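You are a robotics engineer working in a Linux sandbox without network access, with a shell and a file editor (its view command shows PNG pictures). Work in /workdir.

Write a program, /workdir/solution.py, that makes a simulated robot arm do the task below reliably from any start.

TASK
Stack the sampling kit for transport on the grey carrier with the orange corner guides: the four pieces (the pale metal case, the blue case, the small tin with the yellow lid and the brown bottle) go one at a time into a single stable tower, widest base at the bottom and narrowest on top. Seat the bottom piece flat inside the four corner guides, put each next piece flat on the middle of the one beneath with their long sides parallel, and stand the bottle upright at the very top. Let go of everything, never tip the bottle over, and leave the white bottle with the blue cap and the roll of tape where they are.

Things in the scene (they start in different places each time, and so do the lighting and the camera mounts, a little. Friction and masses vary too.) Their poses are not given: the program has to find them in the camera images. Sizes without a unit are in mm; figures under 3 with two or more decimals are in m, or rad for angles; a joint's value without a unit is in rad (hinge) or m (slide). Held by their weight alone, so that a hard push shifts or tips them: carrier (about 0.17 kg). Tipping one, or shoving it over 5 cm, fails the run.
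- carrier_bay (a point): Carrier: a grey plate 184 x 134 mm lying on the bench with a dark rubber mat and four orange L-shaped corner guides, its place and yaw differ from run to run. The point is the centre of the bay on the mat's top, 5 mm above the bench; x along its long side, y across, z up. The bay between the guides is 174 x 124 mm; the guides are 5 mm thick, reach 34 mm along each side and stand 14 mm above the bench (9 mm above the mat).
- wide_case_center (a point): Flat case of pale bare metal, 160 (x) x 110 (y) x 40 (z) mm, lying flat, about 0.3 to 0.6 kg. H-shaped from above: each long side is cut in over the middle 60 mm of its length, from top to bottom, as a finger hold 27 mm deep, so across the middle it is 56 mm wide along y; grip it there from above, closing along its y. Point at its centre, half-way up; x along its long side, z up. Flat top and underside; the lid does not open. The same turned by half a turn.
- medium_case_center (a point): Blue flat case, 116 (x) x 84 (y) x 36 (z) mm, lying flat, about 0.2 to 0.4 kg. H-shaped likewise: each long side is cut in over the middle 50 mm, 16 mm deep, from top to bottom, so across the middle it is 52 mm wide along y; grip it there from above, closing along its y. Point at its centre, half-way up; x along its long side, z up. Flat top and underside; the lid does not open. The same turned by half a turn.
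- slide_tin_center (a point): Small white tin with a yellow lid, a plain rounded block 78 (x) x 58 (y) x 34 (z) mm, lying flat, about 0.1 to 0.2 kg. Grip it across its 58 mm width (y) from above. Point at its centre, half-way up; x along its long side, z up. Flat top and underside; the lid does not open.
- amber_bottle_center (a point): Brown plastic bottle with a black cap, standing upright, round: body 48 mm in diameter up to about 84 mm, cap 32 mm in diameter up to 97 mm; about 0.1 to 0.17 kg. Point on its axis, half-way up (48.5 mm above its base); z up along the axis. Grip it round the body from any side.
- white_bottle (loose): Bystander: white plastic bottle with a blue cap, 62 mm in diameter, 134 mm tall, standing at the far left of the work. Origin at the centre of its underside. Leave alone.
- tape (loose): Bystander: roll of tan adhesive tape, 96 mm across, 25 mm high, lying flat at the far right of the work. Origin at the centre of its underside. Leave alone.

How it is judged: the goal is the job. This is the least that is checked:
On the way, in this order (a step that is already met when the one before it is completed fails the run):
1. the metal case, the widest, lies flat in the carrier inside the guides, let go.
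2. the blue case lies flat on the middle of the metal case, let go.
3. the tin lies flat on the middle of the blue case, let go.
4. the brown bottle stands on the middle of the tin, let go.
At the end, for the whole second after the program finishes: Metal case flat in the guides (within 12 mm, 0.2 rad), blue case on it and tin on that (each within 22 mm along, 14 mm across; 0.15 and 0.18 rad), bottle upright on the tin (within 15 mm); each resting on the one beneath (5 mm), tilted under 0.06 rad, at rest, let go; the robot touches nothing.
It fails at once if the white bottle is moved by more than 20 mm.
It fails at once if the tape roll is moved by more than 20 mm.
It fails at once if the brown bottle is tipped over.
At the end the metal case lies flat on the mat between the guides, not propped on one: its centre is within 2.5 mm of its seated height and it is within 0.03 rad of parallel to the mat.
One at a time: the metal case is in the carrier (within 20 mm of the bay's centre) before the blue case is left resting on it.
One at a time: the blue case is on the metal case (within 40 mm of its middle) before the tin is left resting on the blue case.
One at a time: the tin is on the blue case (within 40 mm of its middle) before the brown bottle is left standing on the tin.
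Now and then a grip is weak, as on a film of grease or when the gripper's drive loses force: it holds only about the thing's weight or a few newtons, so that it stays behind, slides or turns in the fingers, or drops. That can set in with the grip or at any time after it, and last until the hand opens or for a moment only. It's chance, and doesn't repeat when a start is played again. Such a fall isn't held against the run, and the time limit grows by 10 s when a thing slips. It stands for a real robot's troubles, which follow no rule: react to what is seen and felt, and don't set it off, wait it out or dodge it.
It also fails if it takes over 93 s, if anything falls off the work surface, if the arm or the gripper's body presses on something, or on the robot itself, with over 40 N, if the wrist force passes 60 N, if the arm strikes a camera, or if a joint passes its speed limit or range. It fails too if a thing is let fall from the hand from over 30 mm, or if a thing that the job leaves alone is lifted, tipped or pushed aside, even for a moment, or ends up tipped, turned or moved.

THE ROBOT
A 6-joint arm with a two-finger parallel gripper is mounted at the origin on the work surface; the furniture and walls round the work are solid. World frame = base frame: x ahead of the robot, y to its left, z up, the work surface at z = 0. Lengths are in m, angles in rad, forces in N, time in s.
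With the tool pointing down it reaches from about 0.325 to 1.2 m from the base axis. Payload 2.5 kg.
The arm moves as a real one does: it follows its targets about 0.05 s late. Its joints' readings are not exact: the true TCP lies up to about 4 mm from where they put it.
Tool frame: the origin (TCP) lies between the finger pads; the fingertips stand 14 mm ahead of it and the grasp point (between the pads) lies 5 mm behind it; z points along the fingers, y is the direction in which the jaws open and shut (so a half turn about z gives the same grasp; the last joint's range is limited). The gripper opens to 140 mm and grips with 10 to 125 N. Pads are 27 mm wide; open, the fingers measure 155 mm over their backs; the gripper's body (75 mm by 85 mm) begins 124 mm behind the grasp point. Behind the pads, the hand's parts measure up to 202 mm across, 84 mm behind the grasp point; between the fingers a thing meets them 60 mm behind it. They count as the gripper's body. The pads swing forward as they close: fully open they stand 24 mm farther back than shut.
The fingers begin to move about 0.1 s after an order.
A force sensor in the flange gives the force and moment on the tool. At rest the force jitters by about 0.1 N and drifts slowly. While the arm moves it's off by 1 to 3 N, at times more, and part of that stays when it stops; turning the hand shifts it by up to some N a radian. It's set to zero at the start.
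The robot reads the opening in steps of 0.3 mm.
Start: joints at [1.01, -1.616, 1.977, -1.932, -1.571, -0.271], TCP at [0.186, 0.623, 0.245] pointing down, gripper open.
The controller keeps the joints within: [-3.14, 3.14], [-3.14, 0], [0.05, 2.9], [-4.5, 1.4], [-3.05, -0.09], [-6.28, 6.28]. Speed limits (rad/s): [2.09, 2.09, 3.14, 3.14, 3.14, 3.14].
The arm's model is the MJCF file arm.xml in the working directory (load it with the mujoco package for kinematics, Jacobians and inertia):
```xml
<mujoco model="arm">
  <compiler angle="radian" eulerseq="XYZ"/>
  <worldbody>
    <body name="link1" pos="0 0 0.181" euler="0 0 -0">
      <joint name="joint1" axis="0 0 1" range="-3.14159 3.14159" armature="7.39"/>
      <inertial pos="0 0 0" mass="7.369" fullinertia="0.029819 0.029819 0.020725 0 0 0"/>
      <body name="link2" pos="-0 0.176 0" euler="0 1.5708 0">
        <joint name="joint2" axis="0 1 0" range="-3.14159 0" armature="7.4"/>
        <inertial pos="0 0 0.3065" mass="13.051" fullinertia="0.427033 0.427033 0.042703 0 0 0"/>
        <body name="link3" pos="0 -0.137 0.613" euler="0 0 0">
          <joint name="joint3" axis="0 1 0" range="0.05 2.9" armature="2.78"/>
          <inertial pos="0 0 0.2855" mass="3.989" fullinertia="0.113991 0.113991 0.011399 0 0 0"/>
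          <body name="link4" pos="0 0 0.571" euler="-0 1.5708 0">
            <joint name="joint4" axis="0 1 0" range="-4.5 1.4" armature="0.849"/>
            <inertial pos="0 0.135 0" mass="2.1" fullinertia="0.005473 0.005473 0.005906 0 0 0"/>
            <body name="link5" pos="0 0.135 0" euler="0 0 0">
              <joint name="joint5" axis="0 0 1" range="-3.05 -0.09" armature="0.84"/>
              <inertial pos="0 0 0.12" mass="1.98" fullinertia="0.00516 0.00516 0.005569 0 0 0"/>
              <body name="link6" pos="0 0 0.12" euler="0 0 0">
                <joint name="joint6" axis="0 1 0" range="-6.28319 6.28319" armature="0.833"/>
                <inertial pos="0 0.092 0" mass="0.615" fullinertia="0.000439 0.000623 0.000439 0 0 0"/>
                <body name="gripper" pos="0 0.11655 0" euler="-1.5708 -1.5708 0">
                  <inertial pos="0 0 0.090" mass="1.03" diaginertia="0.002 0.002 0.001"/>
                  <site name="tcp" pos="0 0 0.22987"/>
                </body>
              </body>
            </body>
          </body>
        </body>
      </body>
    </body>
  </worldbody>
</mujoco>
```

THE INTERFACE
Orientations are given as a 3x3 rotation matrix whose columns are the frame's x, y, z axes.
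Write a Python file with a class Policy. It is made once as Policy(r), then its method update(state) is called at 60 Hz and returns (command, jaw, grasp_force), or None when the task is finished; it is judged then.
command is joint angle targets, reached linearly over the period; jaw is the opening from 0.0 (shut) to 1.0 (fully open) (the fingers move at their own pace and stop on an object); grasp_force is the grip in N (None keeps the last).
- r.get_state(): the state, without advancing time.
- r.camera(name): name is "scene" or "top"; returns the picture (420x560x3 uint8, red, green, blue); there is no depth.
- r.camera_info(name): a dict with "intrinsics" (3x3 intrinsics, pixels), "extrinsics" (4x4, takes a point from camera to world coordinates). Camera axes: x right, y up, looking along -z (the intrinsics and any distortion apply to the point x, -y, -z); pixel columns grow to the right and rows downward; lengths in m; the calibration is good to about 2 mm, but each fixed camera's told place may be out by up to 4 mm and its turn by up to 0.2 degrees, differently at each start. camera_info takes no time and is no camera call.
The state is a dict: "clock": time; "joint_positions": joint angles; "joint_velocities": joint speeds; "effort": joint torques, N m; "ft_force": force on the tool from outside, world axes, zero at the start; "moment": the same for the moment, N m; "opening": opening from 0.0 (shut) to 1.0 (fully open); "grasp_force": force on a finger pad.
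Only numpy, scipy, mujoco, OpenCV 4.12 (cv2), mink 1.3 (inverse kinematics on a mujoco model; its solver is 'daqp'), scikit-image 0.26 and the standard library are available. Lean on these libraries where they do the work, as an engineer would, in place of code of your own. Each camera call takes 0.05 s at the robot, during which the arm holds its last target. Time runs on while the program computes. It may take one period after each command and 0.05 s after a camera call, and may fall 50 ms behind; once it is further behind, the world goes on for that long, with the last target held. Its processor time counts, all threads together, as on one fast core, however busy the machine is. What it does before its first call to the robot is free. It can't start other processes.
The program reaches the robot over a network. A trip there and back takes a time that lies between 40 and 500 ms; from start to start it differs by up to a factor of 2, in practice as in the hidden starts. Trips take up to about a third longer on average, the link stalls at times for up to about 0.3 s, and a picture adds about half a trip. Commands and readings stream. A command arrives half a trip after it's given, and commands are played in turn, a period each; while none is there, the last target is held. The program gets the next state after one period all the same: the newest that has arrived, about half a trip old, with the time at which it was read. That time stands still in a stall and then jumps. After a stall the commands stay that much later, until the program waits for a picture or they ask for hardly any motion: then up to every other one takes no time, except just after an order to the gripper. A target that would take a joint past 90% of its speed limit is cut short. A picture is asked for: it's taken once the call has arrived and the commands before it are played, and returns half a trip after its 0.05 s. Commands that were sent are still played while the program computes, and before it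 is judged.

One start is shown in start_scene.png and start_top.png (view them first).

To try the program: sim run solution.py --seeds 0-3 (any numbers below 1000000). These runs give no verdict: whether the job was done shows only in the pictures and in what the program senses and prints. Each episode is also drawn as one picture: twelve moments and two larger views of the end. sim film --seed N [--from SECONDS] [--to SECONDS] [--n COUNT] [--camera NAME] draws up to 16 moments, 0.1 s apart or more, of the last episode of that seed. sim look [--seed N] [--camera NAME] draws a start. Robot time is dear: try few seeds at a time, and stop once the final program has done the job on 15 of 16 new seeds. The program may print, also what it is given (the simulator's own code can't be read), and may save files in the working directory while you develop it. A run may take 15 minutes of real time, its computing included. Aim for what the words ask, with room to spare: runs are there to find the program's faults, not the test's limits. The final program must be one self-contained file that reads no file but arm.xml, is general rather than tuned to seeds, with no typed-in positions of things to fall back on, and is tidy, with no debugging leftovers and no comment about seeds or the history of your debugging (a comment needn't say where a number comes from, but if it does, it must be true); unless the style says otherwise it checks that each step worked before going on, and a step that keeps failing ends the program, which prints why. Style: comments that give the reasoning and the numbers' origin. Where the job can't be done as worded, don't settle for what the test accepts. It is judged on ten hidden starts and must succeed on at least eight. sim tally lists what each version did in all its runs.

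View /workdir/start_scene.png

View /workdir/start_top.png

```bash
cd /workdir; ls -la; sim --help; sim run --help; sim look --help; sim film --help; nproc; python -V
```

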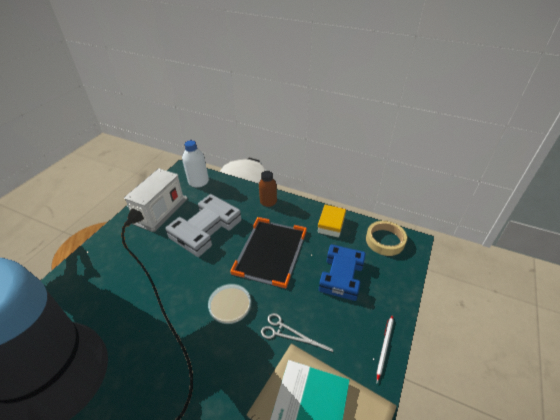

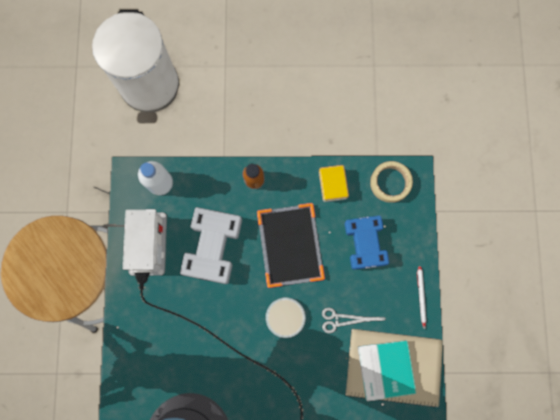

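```text
total 544
drwxr-xr-x  3 agent agent   4096 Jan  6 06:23 .
drwxr-xr-x 23 root  root    4096 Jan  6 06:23 ..
-rw-r--r--  1 agent agent   1916 Jan  1  1970 arm.xml
drwxr-xr-x  2 agent agent   4096 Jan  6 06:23 pics
-rw-r--r--  1 agent agent 301403 Jan  1  1970 start_scene.png
-rw-r--r--  1 agent agent 236919 Jan  1  1970 start_top.png
usage: sim [-h] {run,look,film,tally} ...

positional arguments:
  {run,look,film,tally}

options:
  -h, --help            show this help message and exit
usage: sim run [-h] [--seeds SEEDS] [--film] program

positional arguments:
  program

options:
  -h, --help     show this help message and exit
  --seeds SEEDS
  --film
usage: sim look [-h] [--seed SEED] [--camera CAMERA]

options:
  -h, --help       show this help message and exit
  --seed SEED
  --camera CAMERA
usage: sim film [-h] [--seed SEED] [--from START] [--to STOP] [--n N]
                [--camera CAMERA]

options:
  -h, --help       show this help message and exit
  --seed SEED
  --from START
  --to STOP
  --n N
  --camera CAMERA
4
Python 3.13.15
```

```bash
cd /workdir; for s in 0 1 2 3 4 5; do sim look --seed $s --camera top; sim look --seed $s --camera scene; done; ls pics; sim tally
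```

```text
picture: /workdir/pics/look_1.png
picture: /workdir/pics/look_2.png
picture: /workdir/pics/look_3.png
picture: /workdir/pics/look_4.png
picture: /workdir/pics/look_5.png
picture: /workdir/pics/look_6.png
picture: /workdir/pics/look_7.png
picture: /workdir/pics/look_8.png
picture: /workdir/pics/look_9.png
picture: /workdir/pics/look_10.png
picture: /workdir/pics/look_11.png
picture: /workdir/pics/look_12.png
look_1.png
look_10.png
look_11.png
look_12.png
look_2.png
look_3.png
look_4.png
look_5.png
look_6.png
look_7.png
look_8.png
look_9.png
no runs yet
```

```bash
cd /workdir; python -c "
import cv2,numpy as np
ims=[cv2.imread(f'pics/look_{i}.png') for i in range(1,13)]
print(ims[0].shape)
cv2.imwrite('/tmp/a.png',np.vstack([np.hstack(ims[0:6:2]),np.hstack(ims[6::2])]))
cv2.imwrite('/tmp/b.png',np.vstack([np.hstack(ims[1:6:2]),np.hstack(ims[7::2])]))
"
```

View /tmp/a.png

View /tmp/b.png

```text
(420, 560, 3)
```

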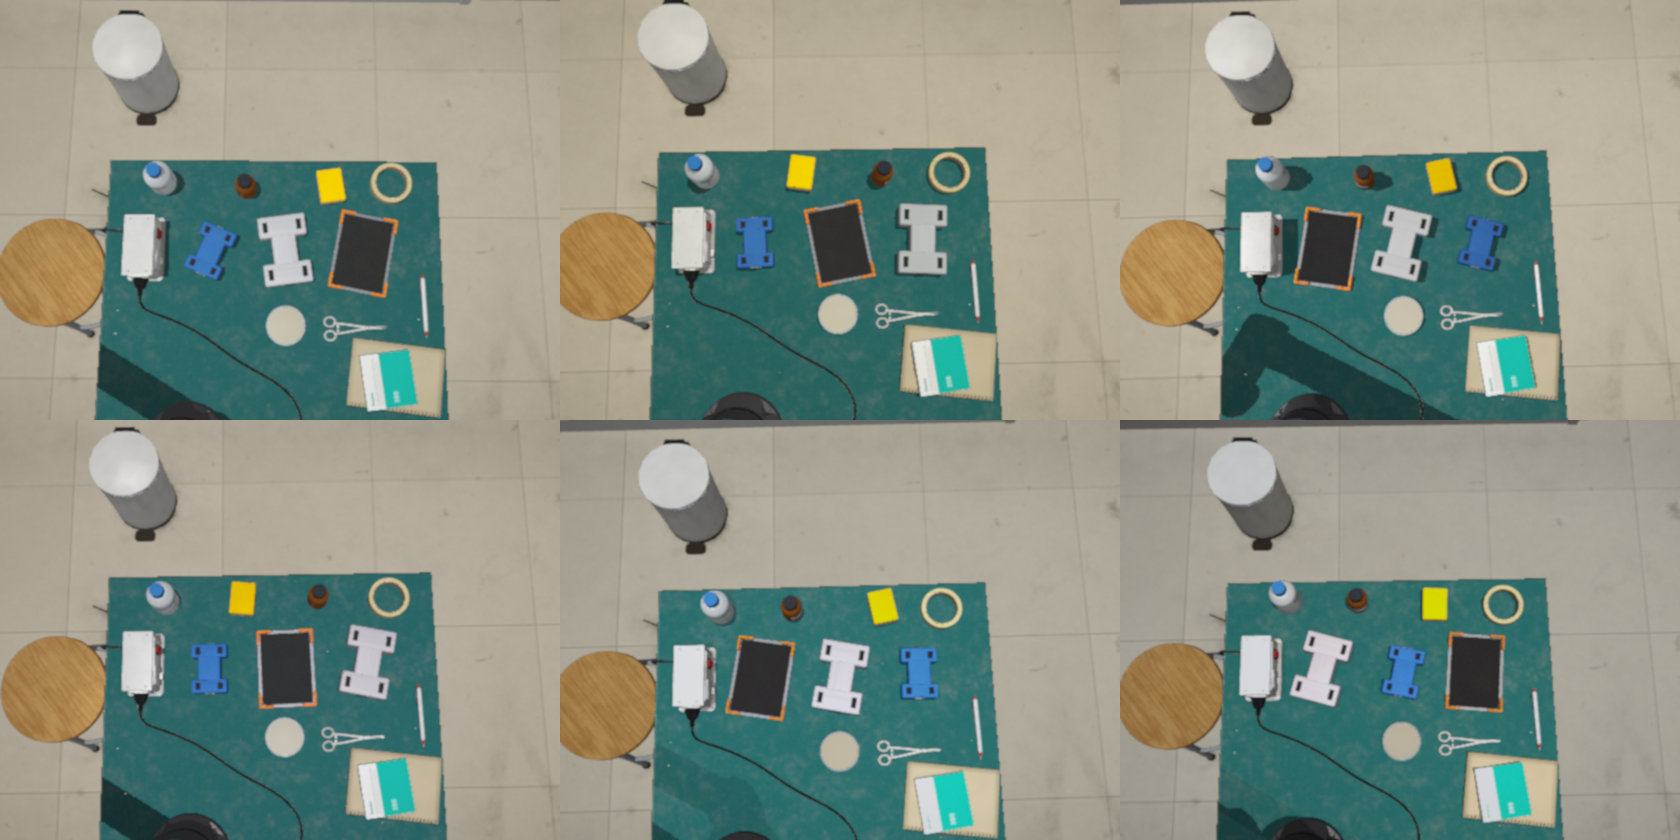

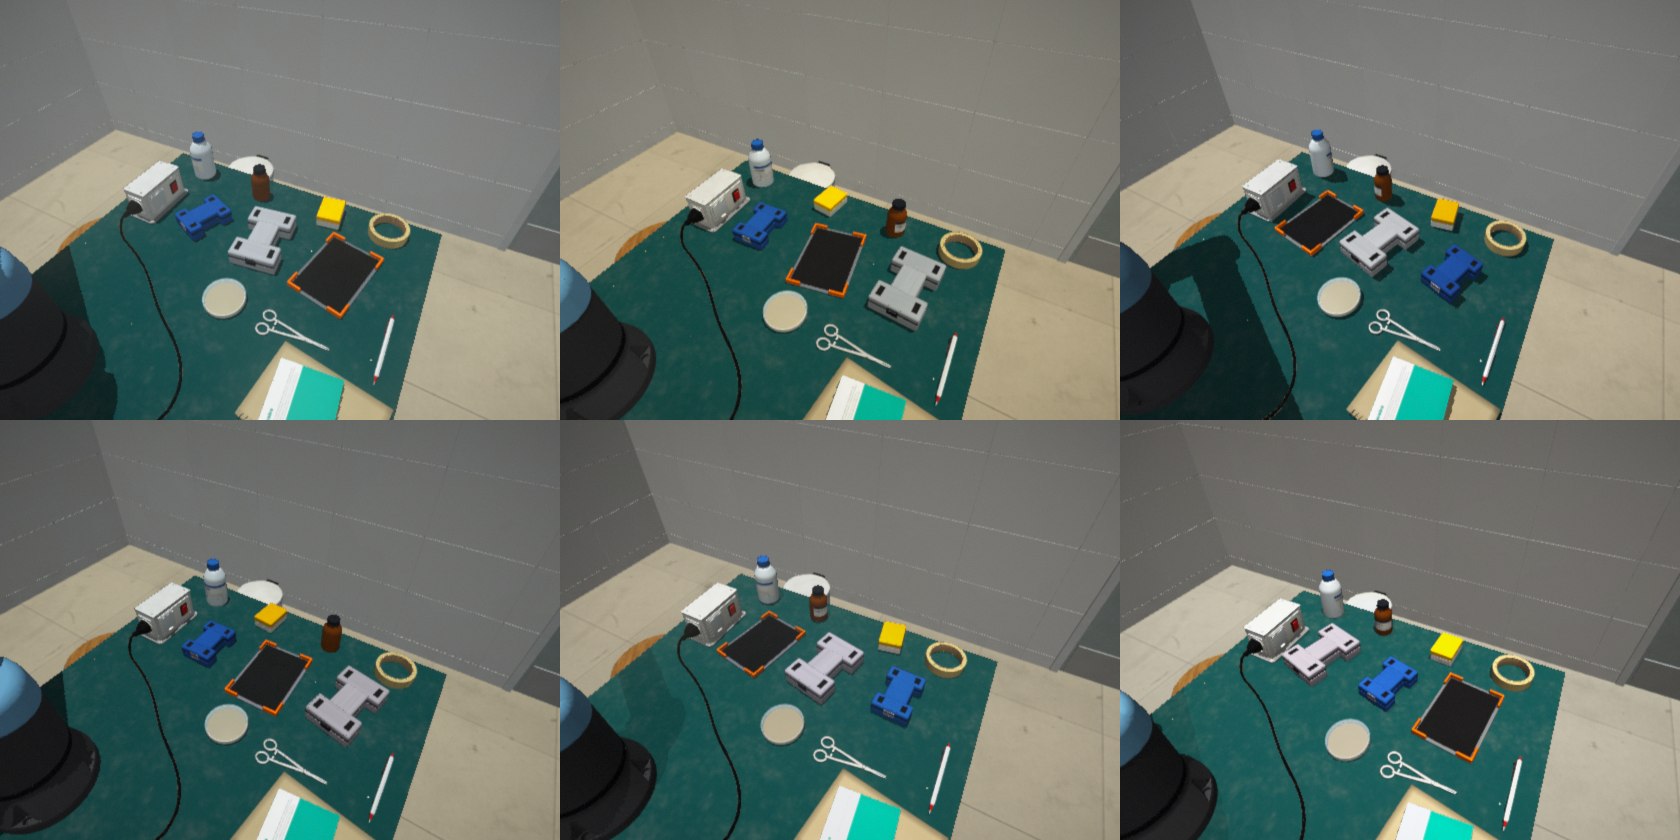

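```bash
cd /workdir; mkdir -p dev data; cat > dev/grab.py <<'E'
import numpy as np, pickle, time, os
class Policy:
    def __init__(s,r):
        s.r=r; s.n=0
        d={}
        st=r.get_state(); print(st)
        for c in ('top','scene'):
            d[c]=[r.camera(c) for _ in range(2)]; d[c+'_info']=r.camera_info(c); print(r.get_state()['clock'])
            print(d[c+'_info'])
        d['state']=st
        k=len(os.listdir('/workdir/data'))
        pickle.dump(d,open(f'/workdir/data/g{time.time_ns()}.pkl','wb'))
    def update(s,st):
        return None
E
sim run dev/grab.py --seeds 0-5; ls data
```

```text
seed 0: ran (1.92 s)
  peaks (forces smoothed over 0.04 s; joint_speed as a share of its limit): {'wrist_N': 0.03, 'joint_speed': 0.0}
  printed:
    {'clock': 0.0, 'joint_positions': array([ 1.00999317, -1.61630363,  1.97741289, -1.93189732, -1.57079925,
           -0.27101781]), 'joint_velocities': array([ 0.00093936, -0.00036677, -0.00145847, -0.0014315 , -0.00074483,
           -0.00027363]), 'effort': array([ 2.96611902e-02, -4.00306878e+01, -4.47446478e+01, -4.30970949e+00,
            2.46469574e-05,  1.55269728e-02]), 'ft_force': array([0., 0., 0.]), 'moment': array([-4.04107623e-05, -5.68592336e-04,  3.43947417e-04]), 'grasp_force': 0.0, 'opening': 1.000892857142857}
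    0.2417
    {'intrinsics': array([[573.03390542,   0.        , 276.67794693],
           [  0.        , 573.03390542, 210.42845641],
           [  0.        ,   0.        ,   1.        ]]), 'extrinsics': array([[ 0.00401122,  0.98330639, -0.18191329,  0.28699392],
           [-0.99998885,  0.00439736,  0.0017194 , -0.19580218],
           [ 0.00249063,  0.18190437,  0.98331307,  1.35283274],
           [ 0.        ,  0.        ,  0.        ,  1.        ]])}
    0.5917
    {'intrinsics': array([[355.04054034,   0.        , 279.58703472],
           [  0.        , 355.04054034, 211.13829287],
           [  0.        ,   0.        ,   1.        ]]), 'extrinsics': array([[ 0.46033735,  0.61834484, -0.6369766 , -0.0414102 ],
           [-0.88743097,  0.3014732 , -0.34868349, -0.52459459],
           [-0.02357526,  0.7257848 ,  0.68751773,  0.64180527],
           [ 0.        ,  0.        ,  0.        ,  1.        ]])}
seed 1: ran (1.8 s)
  peaks (forces smoothed over 0.04 s; joint_speed as a share of its limit): {'wrist_N': 0.03, 'joint_speed': 0.0}
  printed:
    {'clock': 0.0, 'joint_positions': array([ 1.01000145, -1.61629604,  1.97740134, -1.93190556, -1.57079691,
           -0.27099591]), 'joint_velocities': array([-0.00025205,  0.00047309, -0.00120437, -0.00078616,  0.00257048,
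            0.00122964]), 'effort': array([ 3.80696831e-02, -4.00815339e+01, -4.47254567e+01, -4.30395111e+00,
            4.28724554e-02,  3.61254807e-02]), 'ft_force': array([0., 0., 0.]), 'moment': array([0.00659031, 0.00439329, 0.0024833 ]), 'grasp_force': 0.0, 'opening': 1.000892857142857}
    0.225
    {'intrinsics': array([[573.03390542,   0.        , 276.67794693],
           [  0.        , 573.03390542, 210.42845641],
           [  0.        ,   0.        ,   1.        ]]), 'extrinsics': array([[-0.01915801,  0.9873257 , -0.1575466 ,  0.28924371],
           [-0.999804  , -0.01813157,  0.00794999, -0.20724775],
           [ 0.00499267,  0.15766803,  0.98747955,  1.34993698],
           [ 0.        ,  0.        ,  0.        ,  1.        ]])}
    0.475
    {'intrinsics': array([[355.04054034,   0.        , 279.58703472],
           [  0.        , 355.04054034, 211.13829287],
           [  0.        ,   0.        ,   1.        ]]), 'extrinsics': array([[ 0.47420919,  0.59872803, -0.64548461, -0.02610433],
           [-0.8804059 ,  0.31971215, -0.35024219, -0.50679395],
           [-0.00333054,  0.73437653,  0.67873413,  0.64638983],
           [ 0.        ,  0.        ,  0.        ,  1.        ]])}
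seed 2: ran (1.85 s)
  peaks (forces smoothed over 0.04 s; joint_speed as a share of its limit): {'wrist_N': 0.03, 'joint_speed': 0.0}
  printed:
    {'clock': 0.0, 'joint_positions': array([ 1.01001259, -1.61629576,  1.97740667, -1.93189809, -1.57080592,
           -0.27098927]), 'joint_velocities': array([-4.66894065e-04, -6.02584588e-04,  1.36245129e-03, -9.28443527e-05,
            1.73566807e-03, -1.54046678e-03]), 'effort': array([ 2.98004857e-02, -4.01157132e+01, -4.47461631e+01, -4.31048248e+00,
            3.54302684e-03, -2.79139704e-02]), 'ft_force': array([0., 0., 0.]), 'moment': array([-0.00010117,  0.00095743,  0.00072199]), 'grasp_force': 0.0, 'opening': 1.000892857142857}
    0.25
    {'intrinsics': array([[573.03390542,   0.        , 276.67794693],
           [  0.        , 573.03390542, 210.42845641],
           [  0.        ,   0.        ,   1.        ]]), 'extrinsics': array([[-0.02871044,  0.98390822, -0.17635284,  0.27376234],
           [-0.99955995, -0.0295755 , -0.0022782 , -0.21381585],
           [-0.00745727,  0.17620983,  0.98432438,  1.37657145],
           [ 0.        ,  0.        ,  0.        ,  1.        ]])}
    0.525
    {'intrinsics': array([[355.04054034,   0.        , 279.58703472],
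           [  0.        , 355.04054034, 211.13829287],
           [  0.        ,   0.        ,   1.        ]]), 'extrinsics': array([[ 0.47449694,  0.6056496 , -0.63878105, -0.04543426],
           [-0.88025428,  0.32832378, -0.34257246, -0.52650602],
           [ 0.00224814,  0.72483933,  0.68891428,  0.65238037],
           [ 0.        ,  0.        ,  0.        ,  1.        ]])}
seed 3: ran (1.82 s)
  peaks (forces smoothed over 0.04 s; joint_speed as a share of its limit): {'wrist_N': 0.03, 'joint_speed': 0.0}
  printed:
    {'clock': 0.0, 'joint_positions': array([ 1.01000456, -1.61629725,  1.9773984 , -1.93189903, -1.57078577,
           -0.27100027]), 'joint_velocities': array([-0.00075062,  0.0010302 ,  0.0004554 ,  0.00025011,  0.00035138,
           -0.00113588]), 'effort': array([-2.65287516e-03, -4.01731379e+01, -4.47548986e+01, -4.26698077e+00,
            2.18405205e-02, -5.54359708e-03]), 'ft_force': array([0., 0., 0.]), 'moment': array([-0.00518818,  0.00081261,  0.00395508]), 'grasp_force': 0.0, 'opening': 1.000892857142857}
    0.2333
    {'intrinsics': array([[573.03390542,   0.        , 276.67794693],
           [  0.        , 573.03390542, 210.42845641],
           [  0.        ,   0.        ,   1.        ]]), 'extrinsics': array([[-0.01242036,  0.9862715 , -0.16466412,  0.28924537],
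           [-0.99990519, -0.01322962, -0.00381878, -0.21436648],
           [-0.00594479,  0.16460107,  0.98634231,  1.37191027],
           [ 0.        ,  0.        ,  0.        ,  1.        ]])}
    0.4917
    {'intrinsics': array([[355.04054034,   0.        , 279.58703472],
           [  0.        , 355.04054034, 211.13829287],
           [  0.        ,   0.        ,   1.        ]]), 'extrinsics': array([[ 0.51369448,  0.57780636, -0.63423796, -0.03653205],
           [-0.85774191,  0.36301962, -0.3639994 , -0.51528157],
           [ 0.01991965,  0.73099697,  0.68208991,  0.65649959],
           [ 0.        ,  0.        ,  0.        ,  1.        ]])}
seed 4: ran (1.75 s)
  peaks (forces smoothed over 0.04 s; joint_speed as a share of its limit): {'wrist_N': 0.03, 'joint_speed': 0.0}
  printed:
    {'clock': 0.0, 'joint_positions': array([ 1.0100034 , -1.61629569,  1.97740433, -1.93189239, -1.57079519,
           -0.27100084]), 'joint_velocities': array([-0.00011047,  0.00057735, -0.00022319, -0.00148349, -0.00010346,
            0.00013619]), 'effort': array([ 2.30382718e-02, -4.01457984e+01, -4.47550723e+01, -4.29510579e+00,
           -3.11339172e-02, -2.12015800e-02]), 'ft_force': array([0., 0., 0.]), 'moment': array([ 0.00092034, -0.00172135,  0.00805507]), 'grasp_force': 0.0, 'opening': 1.000892857142857}
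    0.2
    {'intrinsics': array([[573.03390542,   0.        , 276.67794693],
           [  0.        , 573.03390542, 210.42845641],
           [  0.        ,   0.        ,   1.        ]]), 'extrinsics': array([[-0.03120272,  0.98250793, -0.18358802,  0.29102364],
           [-0.99950692, -0.03002688,  0.00918188, -0.20875065],
           [ 0.00350869,  0.18378399,  0.98296039,  1.34740885],
           [ 0.        ,  0.        ,  0.        ,  1.        ]])}
    0.4333
    {'intrinsics': array([[355.04054034,   0.        , 279.58703472],
           [  0.        , 355.04054034, 211.13829287],
           [  0.        ,   0.        ,   1.        ]]), 'extrinsics': array([[ 0.4626611 ,  0.6221524 , -0.63156243, -0.02983018],
           [-0.88652706,  0.3277408 , -0.32658191, -0.50386572],
           [ 0.00380506,  0.71099393,  0.70318785,  0.6662553 ],
           [ 0.        ,  0.        ,  0.        ,  1.        ]])}
seed 5: ran (1.85 s)
  peaks (forces smoothed over 0.04 s; joint_speed as a share of its limit): {'wrist_N': 0.03, 'joint_speed': 0.0}
  printed:
    {'clock': 0.0, 'joint_positions': array([ 1.01000519, -1.61630447,  1.97740218, -1.93191165, -1.57079361,
           -0.27101124]), 'joint_velocities': array([ 0.00054598,  0.00198766, -0.00057309, -0.00225218,  0.00122272,
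           -0.00030072]), 'effort': array([ 2.68736753e-02, -4.02168648e+01, -4.47939098e+01, -4.27723408e+00,
           -4.15409207e-02,  1.80691233e-02]), 'ft_force': array([0., 0., 0.]), 'moment': array([-0.00775212, -0.00272651, -0.00066136]), 'grasp_force': 0.0, 'opening': 1.000892857142857}
    0.25
    {'intrinsics': array([[573.03390542,   0.        , 276.67794693],
           [  0.        , 573.03390542, 210.42845641],
           [  0.        ,   0.        ,   1.        ]]), 'extrinsics': array([[-1.82719178e-02,  9.81888432e-01, -1.88576891e-01,
             2.64814433e-01],
           [-9.99832887e-01, -1.78348764e-02,  4.01430655e-03,
            -2.08203747e-01],
           [ 5.78355611e-04,  1.88618727e-01,  9.82050223e-01,
             1.37682942e+00],
           [ 0.00000000e+00,  0.00000000e+00,  0.00000000e+00,
             1.00000000e+00]])}
    0.5167
    {'intrinsics': array([[355.04054034,   0.        , 279.58703472],
           [  0.        , 355.04054034, 211.13829287],
           [  0.        ,   0.        ,   1.        ]]), 'extrinsics': array([[ 0.45251758,  0.59137887, -0.66745702, -0.03546184],
           [-0.89169825,  0.29159365, -0.3461898 , -0.49819907],
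           [-0.0101031 ,  0.75182722,  0.65928276,  0.64390432],
           [ 0.        ,  0.        ,  0.        ,  1.        ]])}
6 run
g1799216735795836836.pkl
g1799216736375978856.pkl
g1799216736683815757.pkl
g1799216736811123979.pkl
g1799216744488476229.pkl
g1799216744691200507.pkl
```

```bash
cd /workdir; cat > dev/common.py <<'E'
import numpy as np, cv2, pickle, glob
def load(): return [pickle.load(open(f,'rb')) for f in sorted(glob.glob('/workdir/data/g*.pkl'))]
def proj(info,P):
    T=info['extrinsics'];K=info['intrinsics']
    c=(P-T[:3,3])@T[:3,:3]
    return np.stack([K[0,2]+K[0,0]*c[...,0]/-c[...,2],K[1,2]+K[1,1]*-c[...,1]/-c[...,2]],-1)
def rect(im,info,z,x=(0.2,0.8),y=(-0.62,0.25),res=0.0006):
    X,Y=np.meshgrid(np.arange(x[1],x[0],-res),np.arange(y[1],y[0],-res),indexing='ij')
    uv=proj(info,np.stack([X,Y,X*0+z],-1)).astype(np.float32)
    o=cv2.remap(im,uv[...,0],uv[...,1],cv2.INTER_CUBIC)
    for v in np.arange(-1,1,.1):
        i=int((x[1]-v)/res); j=int((y[1]-v)/res)
        cv2.putText(o,'%.1f'%v,(0,i),0,.5,(255,0,0)); cv2.putText(o,'%.1f'%v,(j,12),0,.5,(255,0,0))
    return o
E
python -c "
import sys;sys.path.insert(0,'dev')
from common import *
D=load();d=D[0]
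print(np.std(d['top'][0].astype(float)-d['top'][1]))
cv2.imwrite('/tmp/a.png',rect(d['top'][0],d['top_info'],0)[...,::-1])
cv2.imwrite('/tmp/b.png',cv2.resize(d['scene'][0][110:350,100:460],None,fx=4,fy=4,interpolation=cv2.INTER_CUBIC)[...,::-1])
cv2.imwrite('/tmp/c.png',rect(d['scene'][0],d['scene_info'],0)[...,::-1])
"
```

View /tmp/a.png

View /tmp/b.png

View /tmp/c.png

```text
0.80052065968129
```

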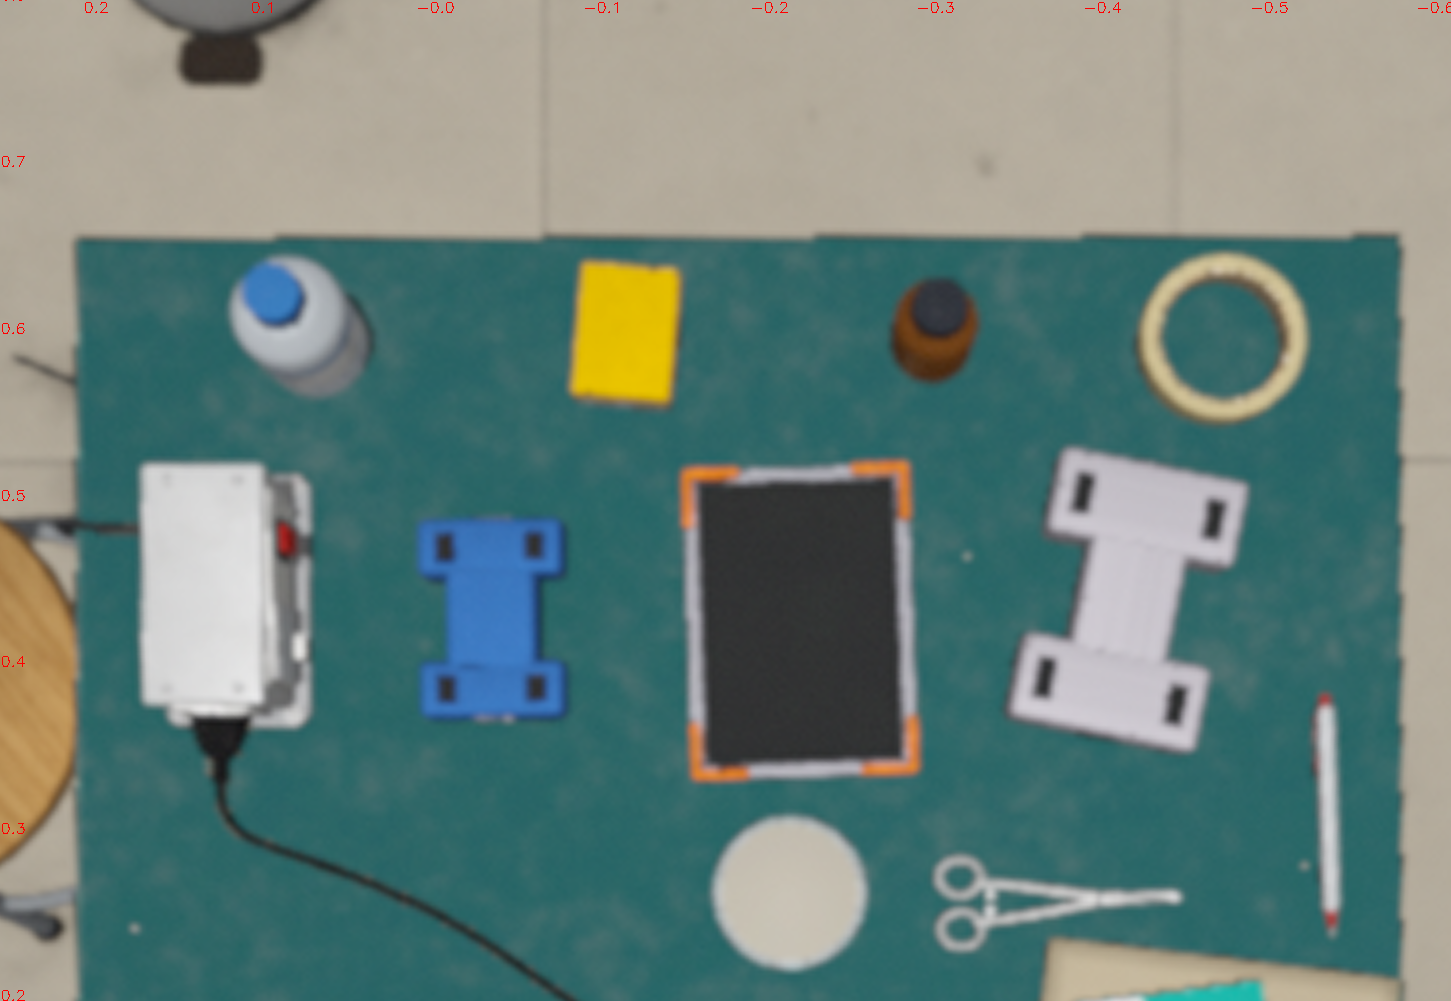

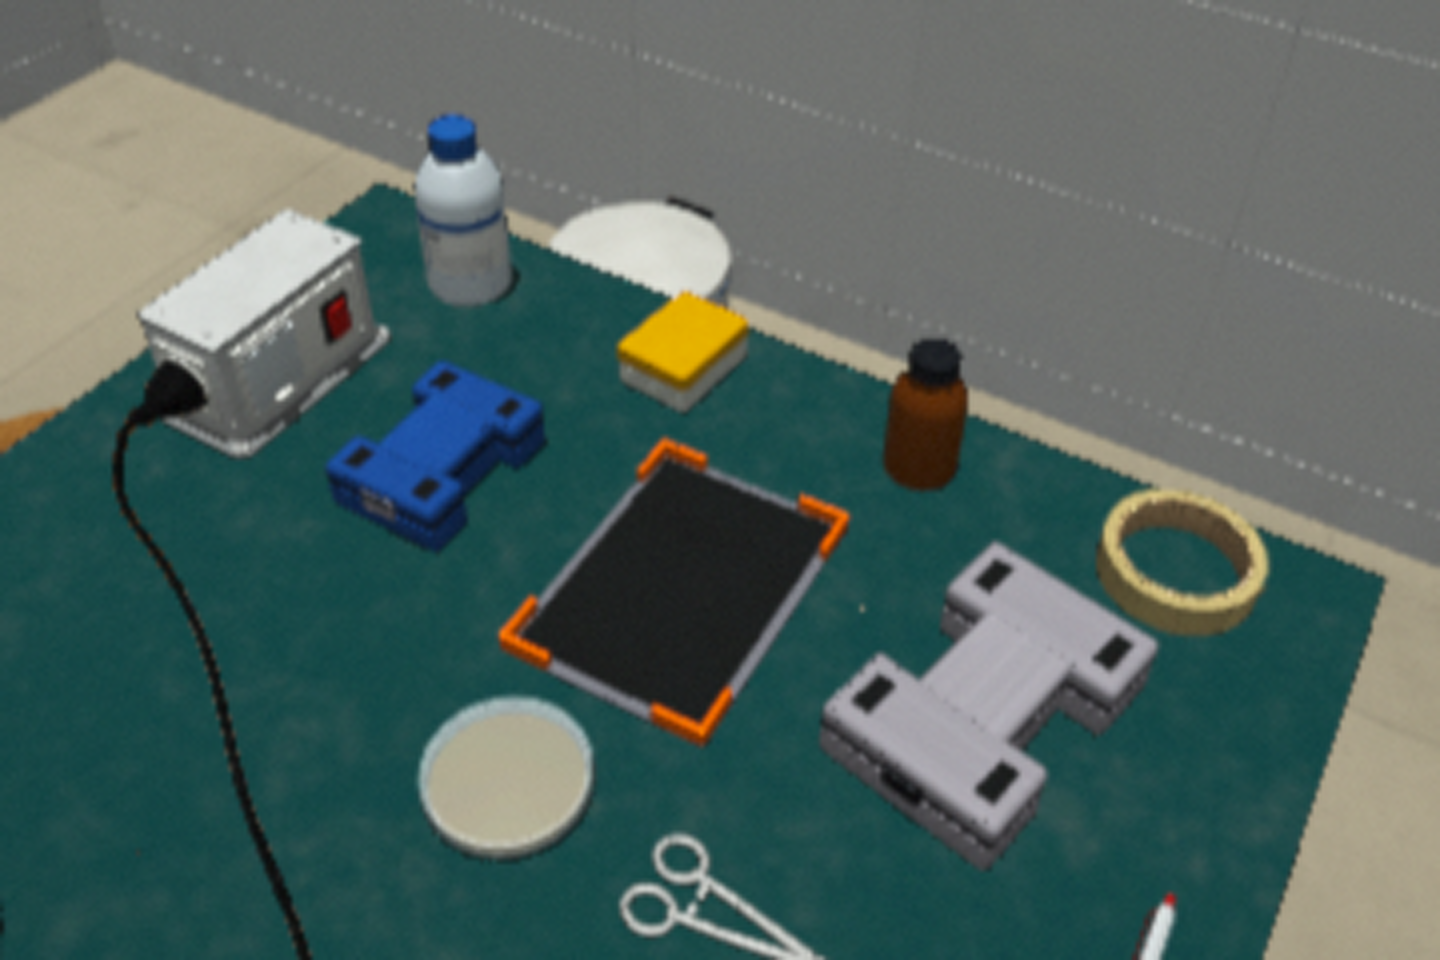

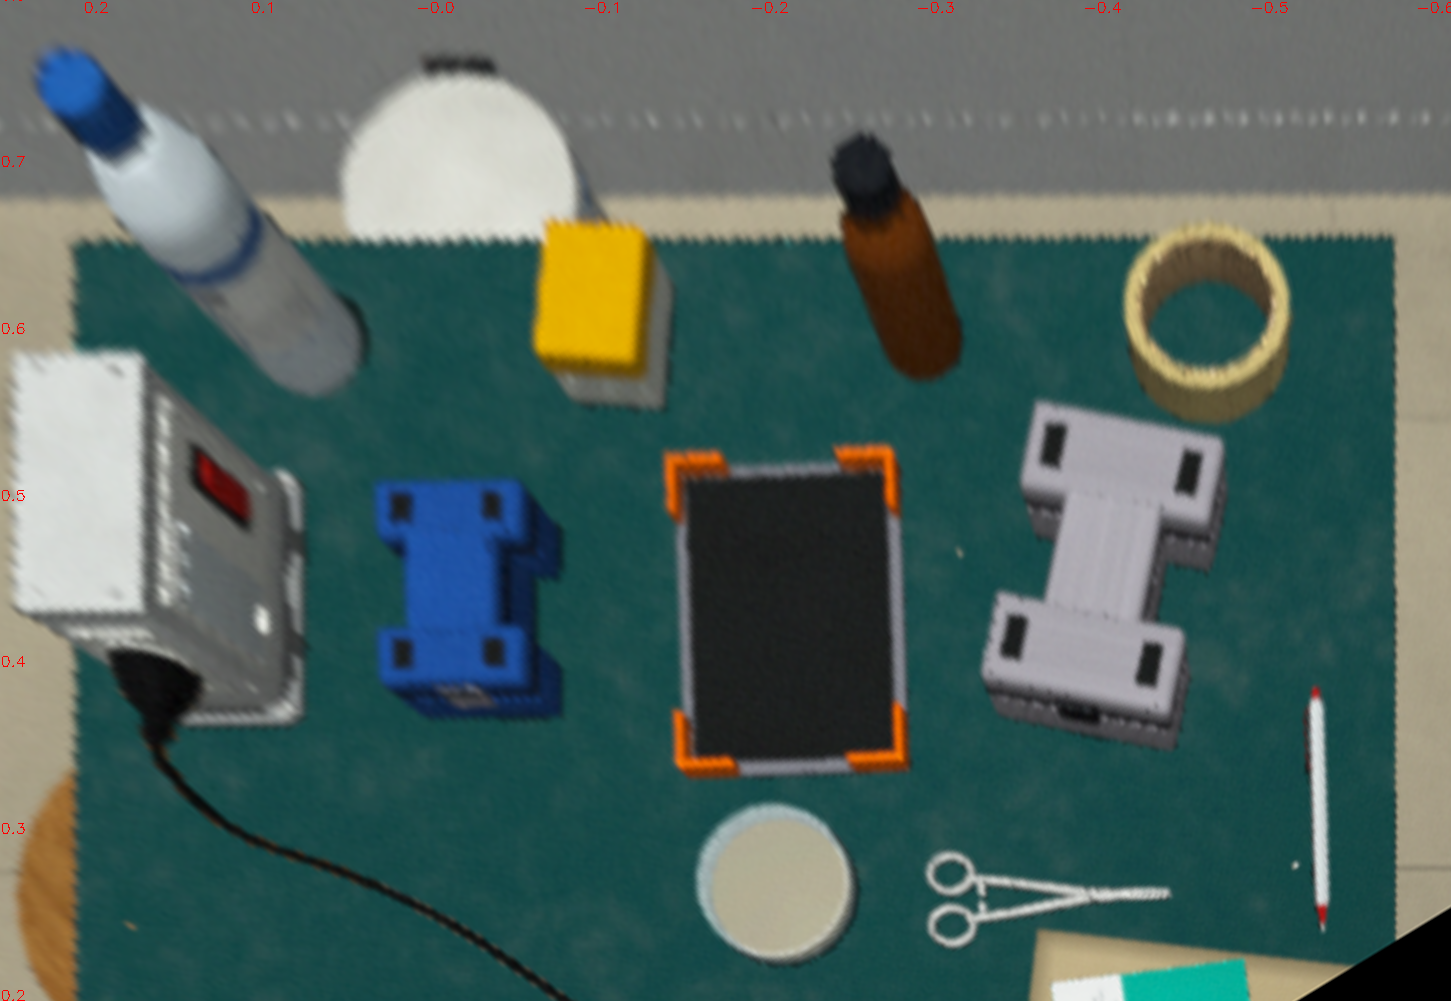

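```bash
cd /workdir; cat > dev/meas.py <<'E'
import sys;sys.path.insert(0,'dev')
from common import *
D=load()
def feat(im,n):
    r,g,b=im.astype(np.float32).transpose(2,0,1)
    return dict(blue=b-g>45,tin=np.minimum(r,g)-b>100,metal=np.minimum(np.minimum(r,g),b)>115,car=(r-g>60)&(r>170)&(g>80))[n]
rows=[]
for d in D[:4]:
    row=[]
    for n,z,area in (('metal',.04,14360),('blue',.036,8144),('tin',.034,4524),('car',.014,0)):
        X,Y=np.meshgrid(np.arange(.28,.65,.001),np.arange(-.55,.07,.001),indexing='ij')
        uv=proj(d['top_info'],np.stack([X,Y,X*0+z],-1)).astype(np.float32)
        o=cv2.remap(d['top'][0],uv[...,0],uv[...,1],cv2.INTER_LINEAR)
        m=feat(o,n).astype(np.uint8)
        if n=='car': m[X>.55]=0;k=m>0
        else:
            N,L,S,_=cv2.connectedComponentsWithStats(m); k=L==1+np.argmin(abs(S[1:,4]-area))
        (cx,cy),(w,h),a=cv2.minAreaRect(np.c_[X[k],Y[k]].astype(np.float32)*1000)
        if w<h: w,h,a=h,w,a+90
        print(n,round(cx),round(cy),round(w,1),round(h,1),round(a))
        a=np.radians(a);U,V=np.meshgrid(np.arange(-100,100,.5),np.arange(-75,75,.5))
        P=np.stack([cx+U*np.cos(a)-V*np.sin(a),cy+U*np.sin(a)+V*np.cos(a),U*0+z*1000],-1)/1000
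        uv=proj(d['top_info'],P).astype(np.float32)
        o=cv2.remap(d['top'][0],uv[...,0],uv[...,1],cv2.INTER_CUBIC)
        if n in('metal','blue'):
            f=o.min(2) if n=='metal' else o[...,2]
            mk=((f<(int(np.median(f[140:160,190:210]))+45)/2)&(abs(U)<w/2-4)&(abs(U)>35)&(abs(V)<h/2-5)).astype(np.uint8)
            N,L,S,C=cv2.connectedComponentsWithStats(mk)
            print('   ',[(round(c[0]/2-100,1),round(c[1]/2-75,1),s[2]/2,s[3]/2) for s,c in zip(S[1:].tolist(),C[1:].tolist())])
        if n=='car': print('   mat',(o[150,:].max(1)<100).sum()/2, np.flatnonzero(np.diff(o[150,:,0]<110))/2-100,np.flatnonzero(np.diff(o[:,200,0]<110))/2-75)
        row.append(o)
    rows.append(np.hstack(row))
cv2.imwrite('/tmp/a.png',np.vstack(rows)[...,::-1])
# bottle close-ups
T=[]
for d in D:
    t=[]
    for c in('top','scene'):
        im=d[c][0].astype(int); m=((im[...,0]-im[...,1]>30)&(im[...,0]<140)&(im[...,2]<30)).astype(np.uint8); m[:,:150]=0; m[:130]=0
        N,L,S,C=cv2.connectedComponentsWithStats(m); u,v=C[1+np.argmax(S[1:,4])].astype(int)
        t.append(cv2.resize(d[c][0][v-28:v+22,u-17:u+17],None,fx=8,fy=8,interpolation=cv2.INTER_CUBIC))
    T.append(np.vstack(t))
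cv2.imwrite('/tmp/b.png',np.hstack(T)[...,::-1])
E
python dev/meas.py; python -c "import mujoco,mink,scipy;print(mujoco.__version__,scipy.__version__);print(mujoco.mj_multiRay.__doc__)"
```

View /tmp/a.png

View /tmp/b.png

```text
metal 436 -421 162.0 111.7 168
    [(-55.8, -38.7, 23.0, 10.0), (54.3, -38.7, 23.0, 9.5), (-56.1, 39.2, 22.5, 10.5), (54.4, 39.3, 22.5, 10.0)]
blue 426 -49 115.1 83.3 1
    [(-41.3, -25.8, 12.5, 10.0), (42.4, -25.5, 14.0, 9.5), (-41.4, 26.5, 13.0, 9.5), (42.0, 26.6, 14.5, 9.5)]
tin 593 -128 76.9 56.7 175
car 426 -230 184.8 134.3 2
   mat 165.5 [-94.  -84.   82.5  91. ] [-68.  -58.5  58.   67. ]
metal 437 -219 162.2 111.4 165
    [(-55.9, -38.5, 22.5, 9.5), (54.2, -38.7, 23.0, 9.5), (-55.7, 39.6, 22.5, 9.5), (54.5, 39.4, 22.5, 9.5)]
blue 432 -405 114.6 83.1 164
    [(-42.7, -25.0, 14.0, 10.0), (41.1, -24.9, 12.0, 10.0), (-42.6, 27.1, 14.5, 10.5), (41.2, 27.1, 12.5, 10.5)]
tin 596 -319 76.9 57.3 11
car 397 -255 564.4 184.5 81
   mat 15.0 [-9.5] [-61.5  -2.5  50.5]
metal 430 -414 160.6 110.6 177
    [(-55.1, -38.6, 23.0, 9.5), (54.6, -38.6, 23.0, 10.0), (-54.8, 39.2, 22.5, 10.5), (54.7, 39.3, 23.0, 10.0)]
blue 430 -27 114.0 82.7 2
    [(-41.3, -24.8, 12.5, 10.0), (42.1, -25.2, 13.5, 10.0), (-41.4, 27.2, 12.5, 9.5), (42.4, 26.8, 14.0, 10.0)]
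tin 593 -135 78.2 58.4 171
car 427 -222 184.1 134.1 10
   mat 167.0 [-92. -85.  83.  90.] [-67. -59.  59.  66.]
metal 440 -216 162.1 111.9 8
    [(-54.6, -39.5, 22.5, 9.5), (55.9, -39.4, 22.0, 9.5), (-54.4, 38.5, 22.0, 9.5), (55.6, 38.7, 22.0, 9.5)]
blue 437 -45 114.5 84.2 157
    [(-42.1, -27.3, 13.5, 10.0), (41.4, -27.2, 12.5, 10.0), (-41.8, 24.6, 13.5, 10.0), (41.3, 24.8, 12.5, 9.0)]
tin 593 -325 78.1 58.1 8
car 428 -439 212.1 184.6 79
   mat 117.0 [-27.  -20.5  98. ] []
3.10.0 1.16.1
mj_multiRay(m: mujoco._structs.MjModel, d: mujoco._structs.MjData, pnt: typing.Annotated[numpy.typing.NDArray[numpy.float64], "[3, 1]"], vec: typing.Annotated[numpy.typing.NDArray[numpy.float64], "[m, 1]"], geomgroup: typing.Annotated[numpy.typing.NDArray[numpy.uint8], "[6, 1]"] | None, flg_static: bool, bodyexclude: typing.SupportsInt | typing.SupportsIndex, geomid: typing.Annotated[numpy.typing.NDArray[numpy.int32], "[m, 1]", "flags.writeable"], dist: typing.Annotated[numpy.typing.NDArray[numpy.float64], "[m, 1]", "flags.writeable"], normal: typing.Annotated[numpy.typing.NDArray[numpy.float64], "[m, 1]", "flags.writeable"] | None, nray: typing.SupportsInt | typing.SupportsIndex, cutoff: typing.SupportsFloat | typing.SupportsIndex) -> None

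Intersect multiple rays emanating from a single point, compute normals if given. Similar semantics to mj_ray, but vec, normal and dist are arrays. Geoms further than cutoff are ignored.
```

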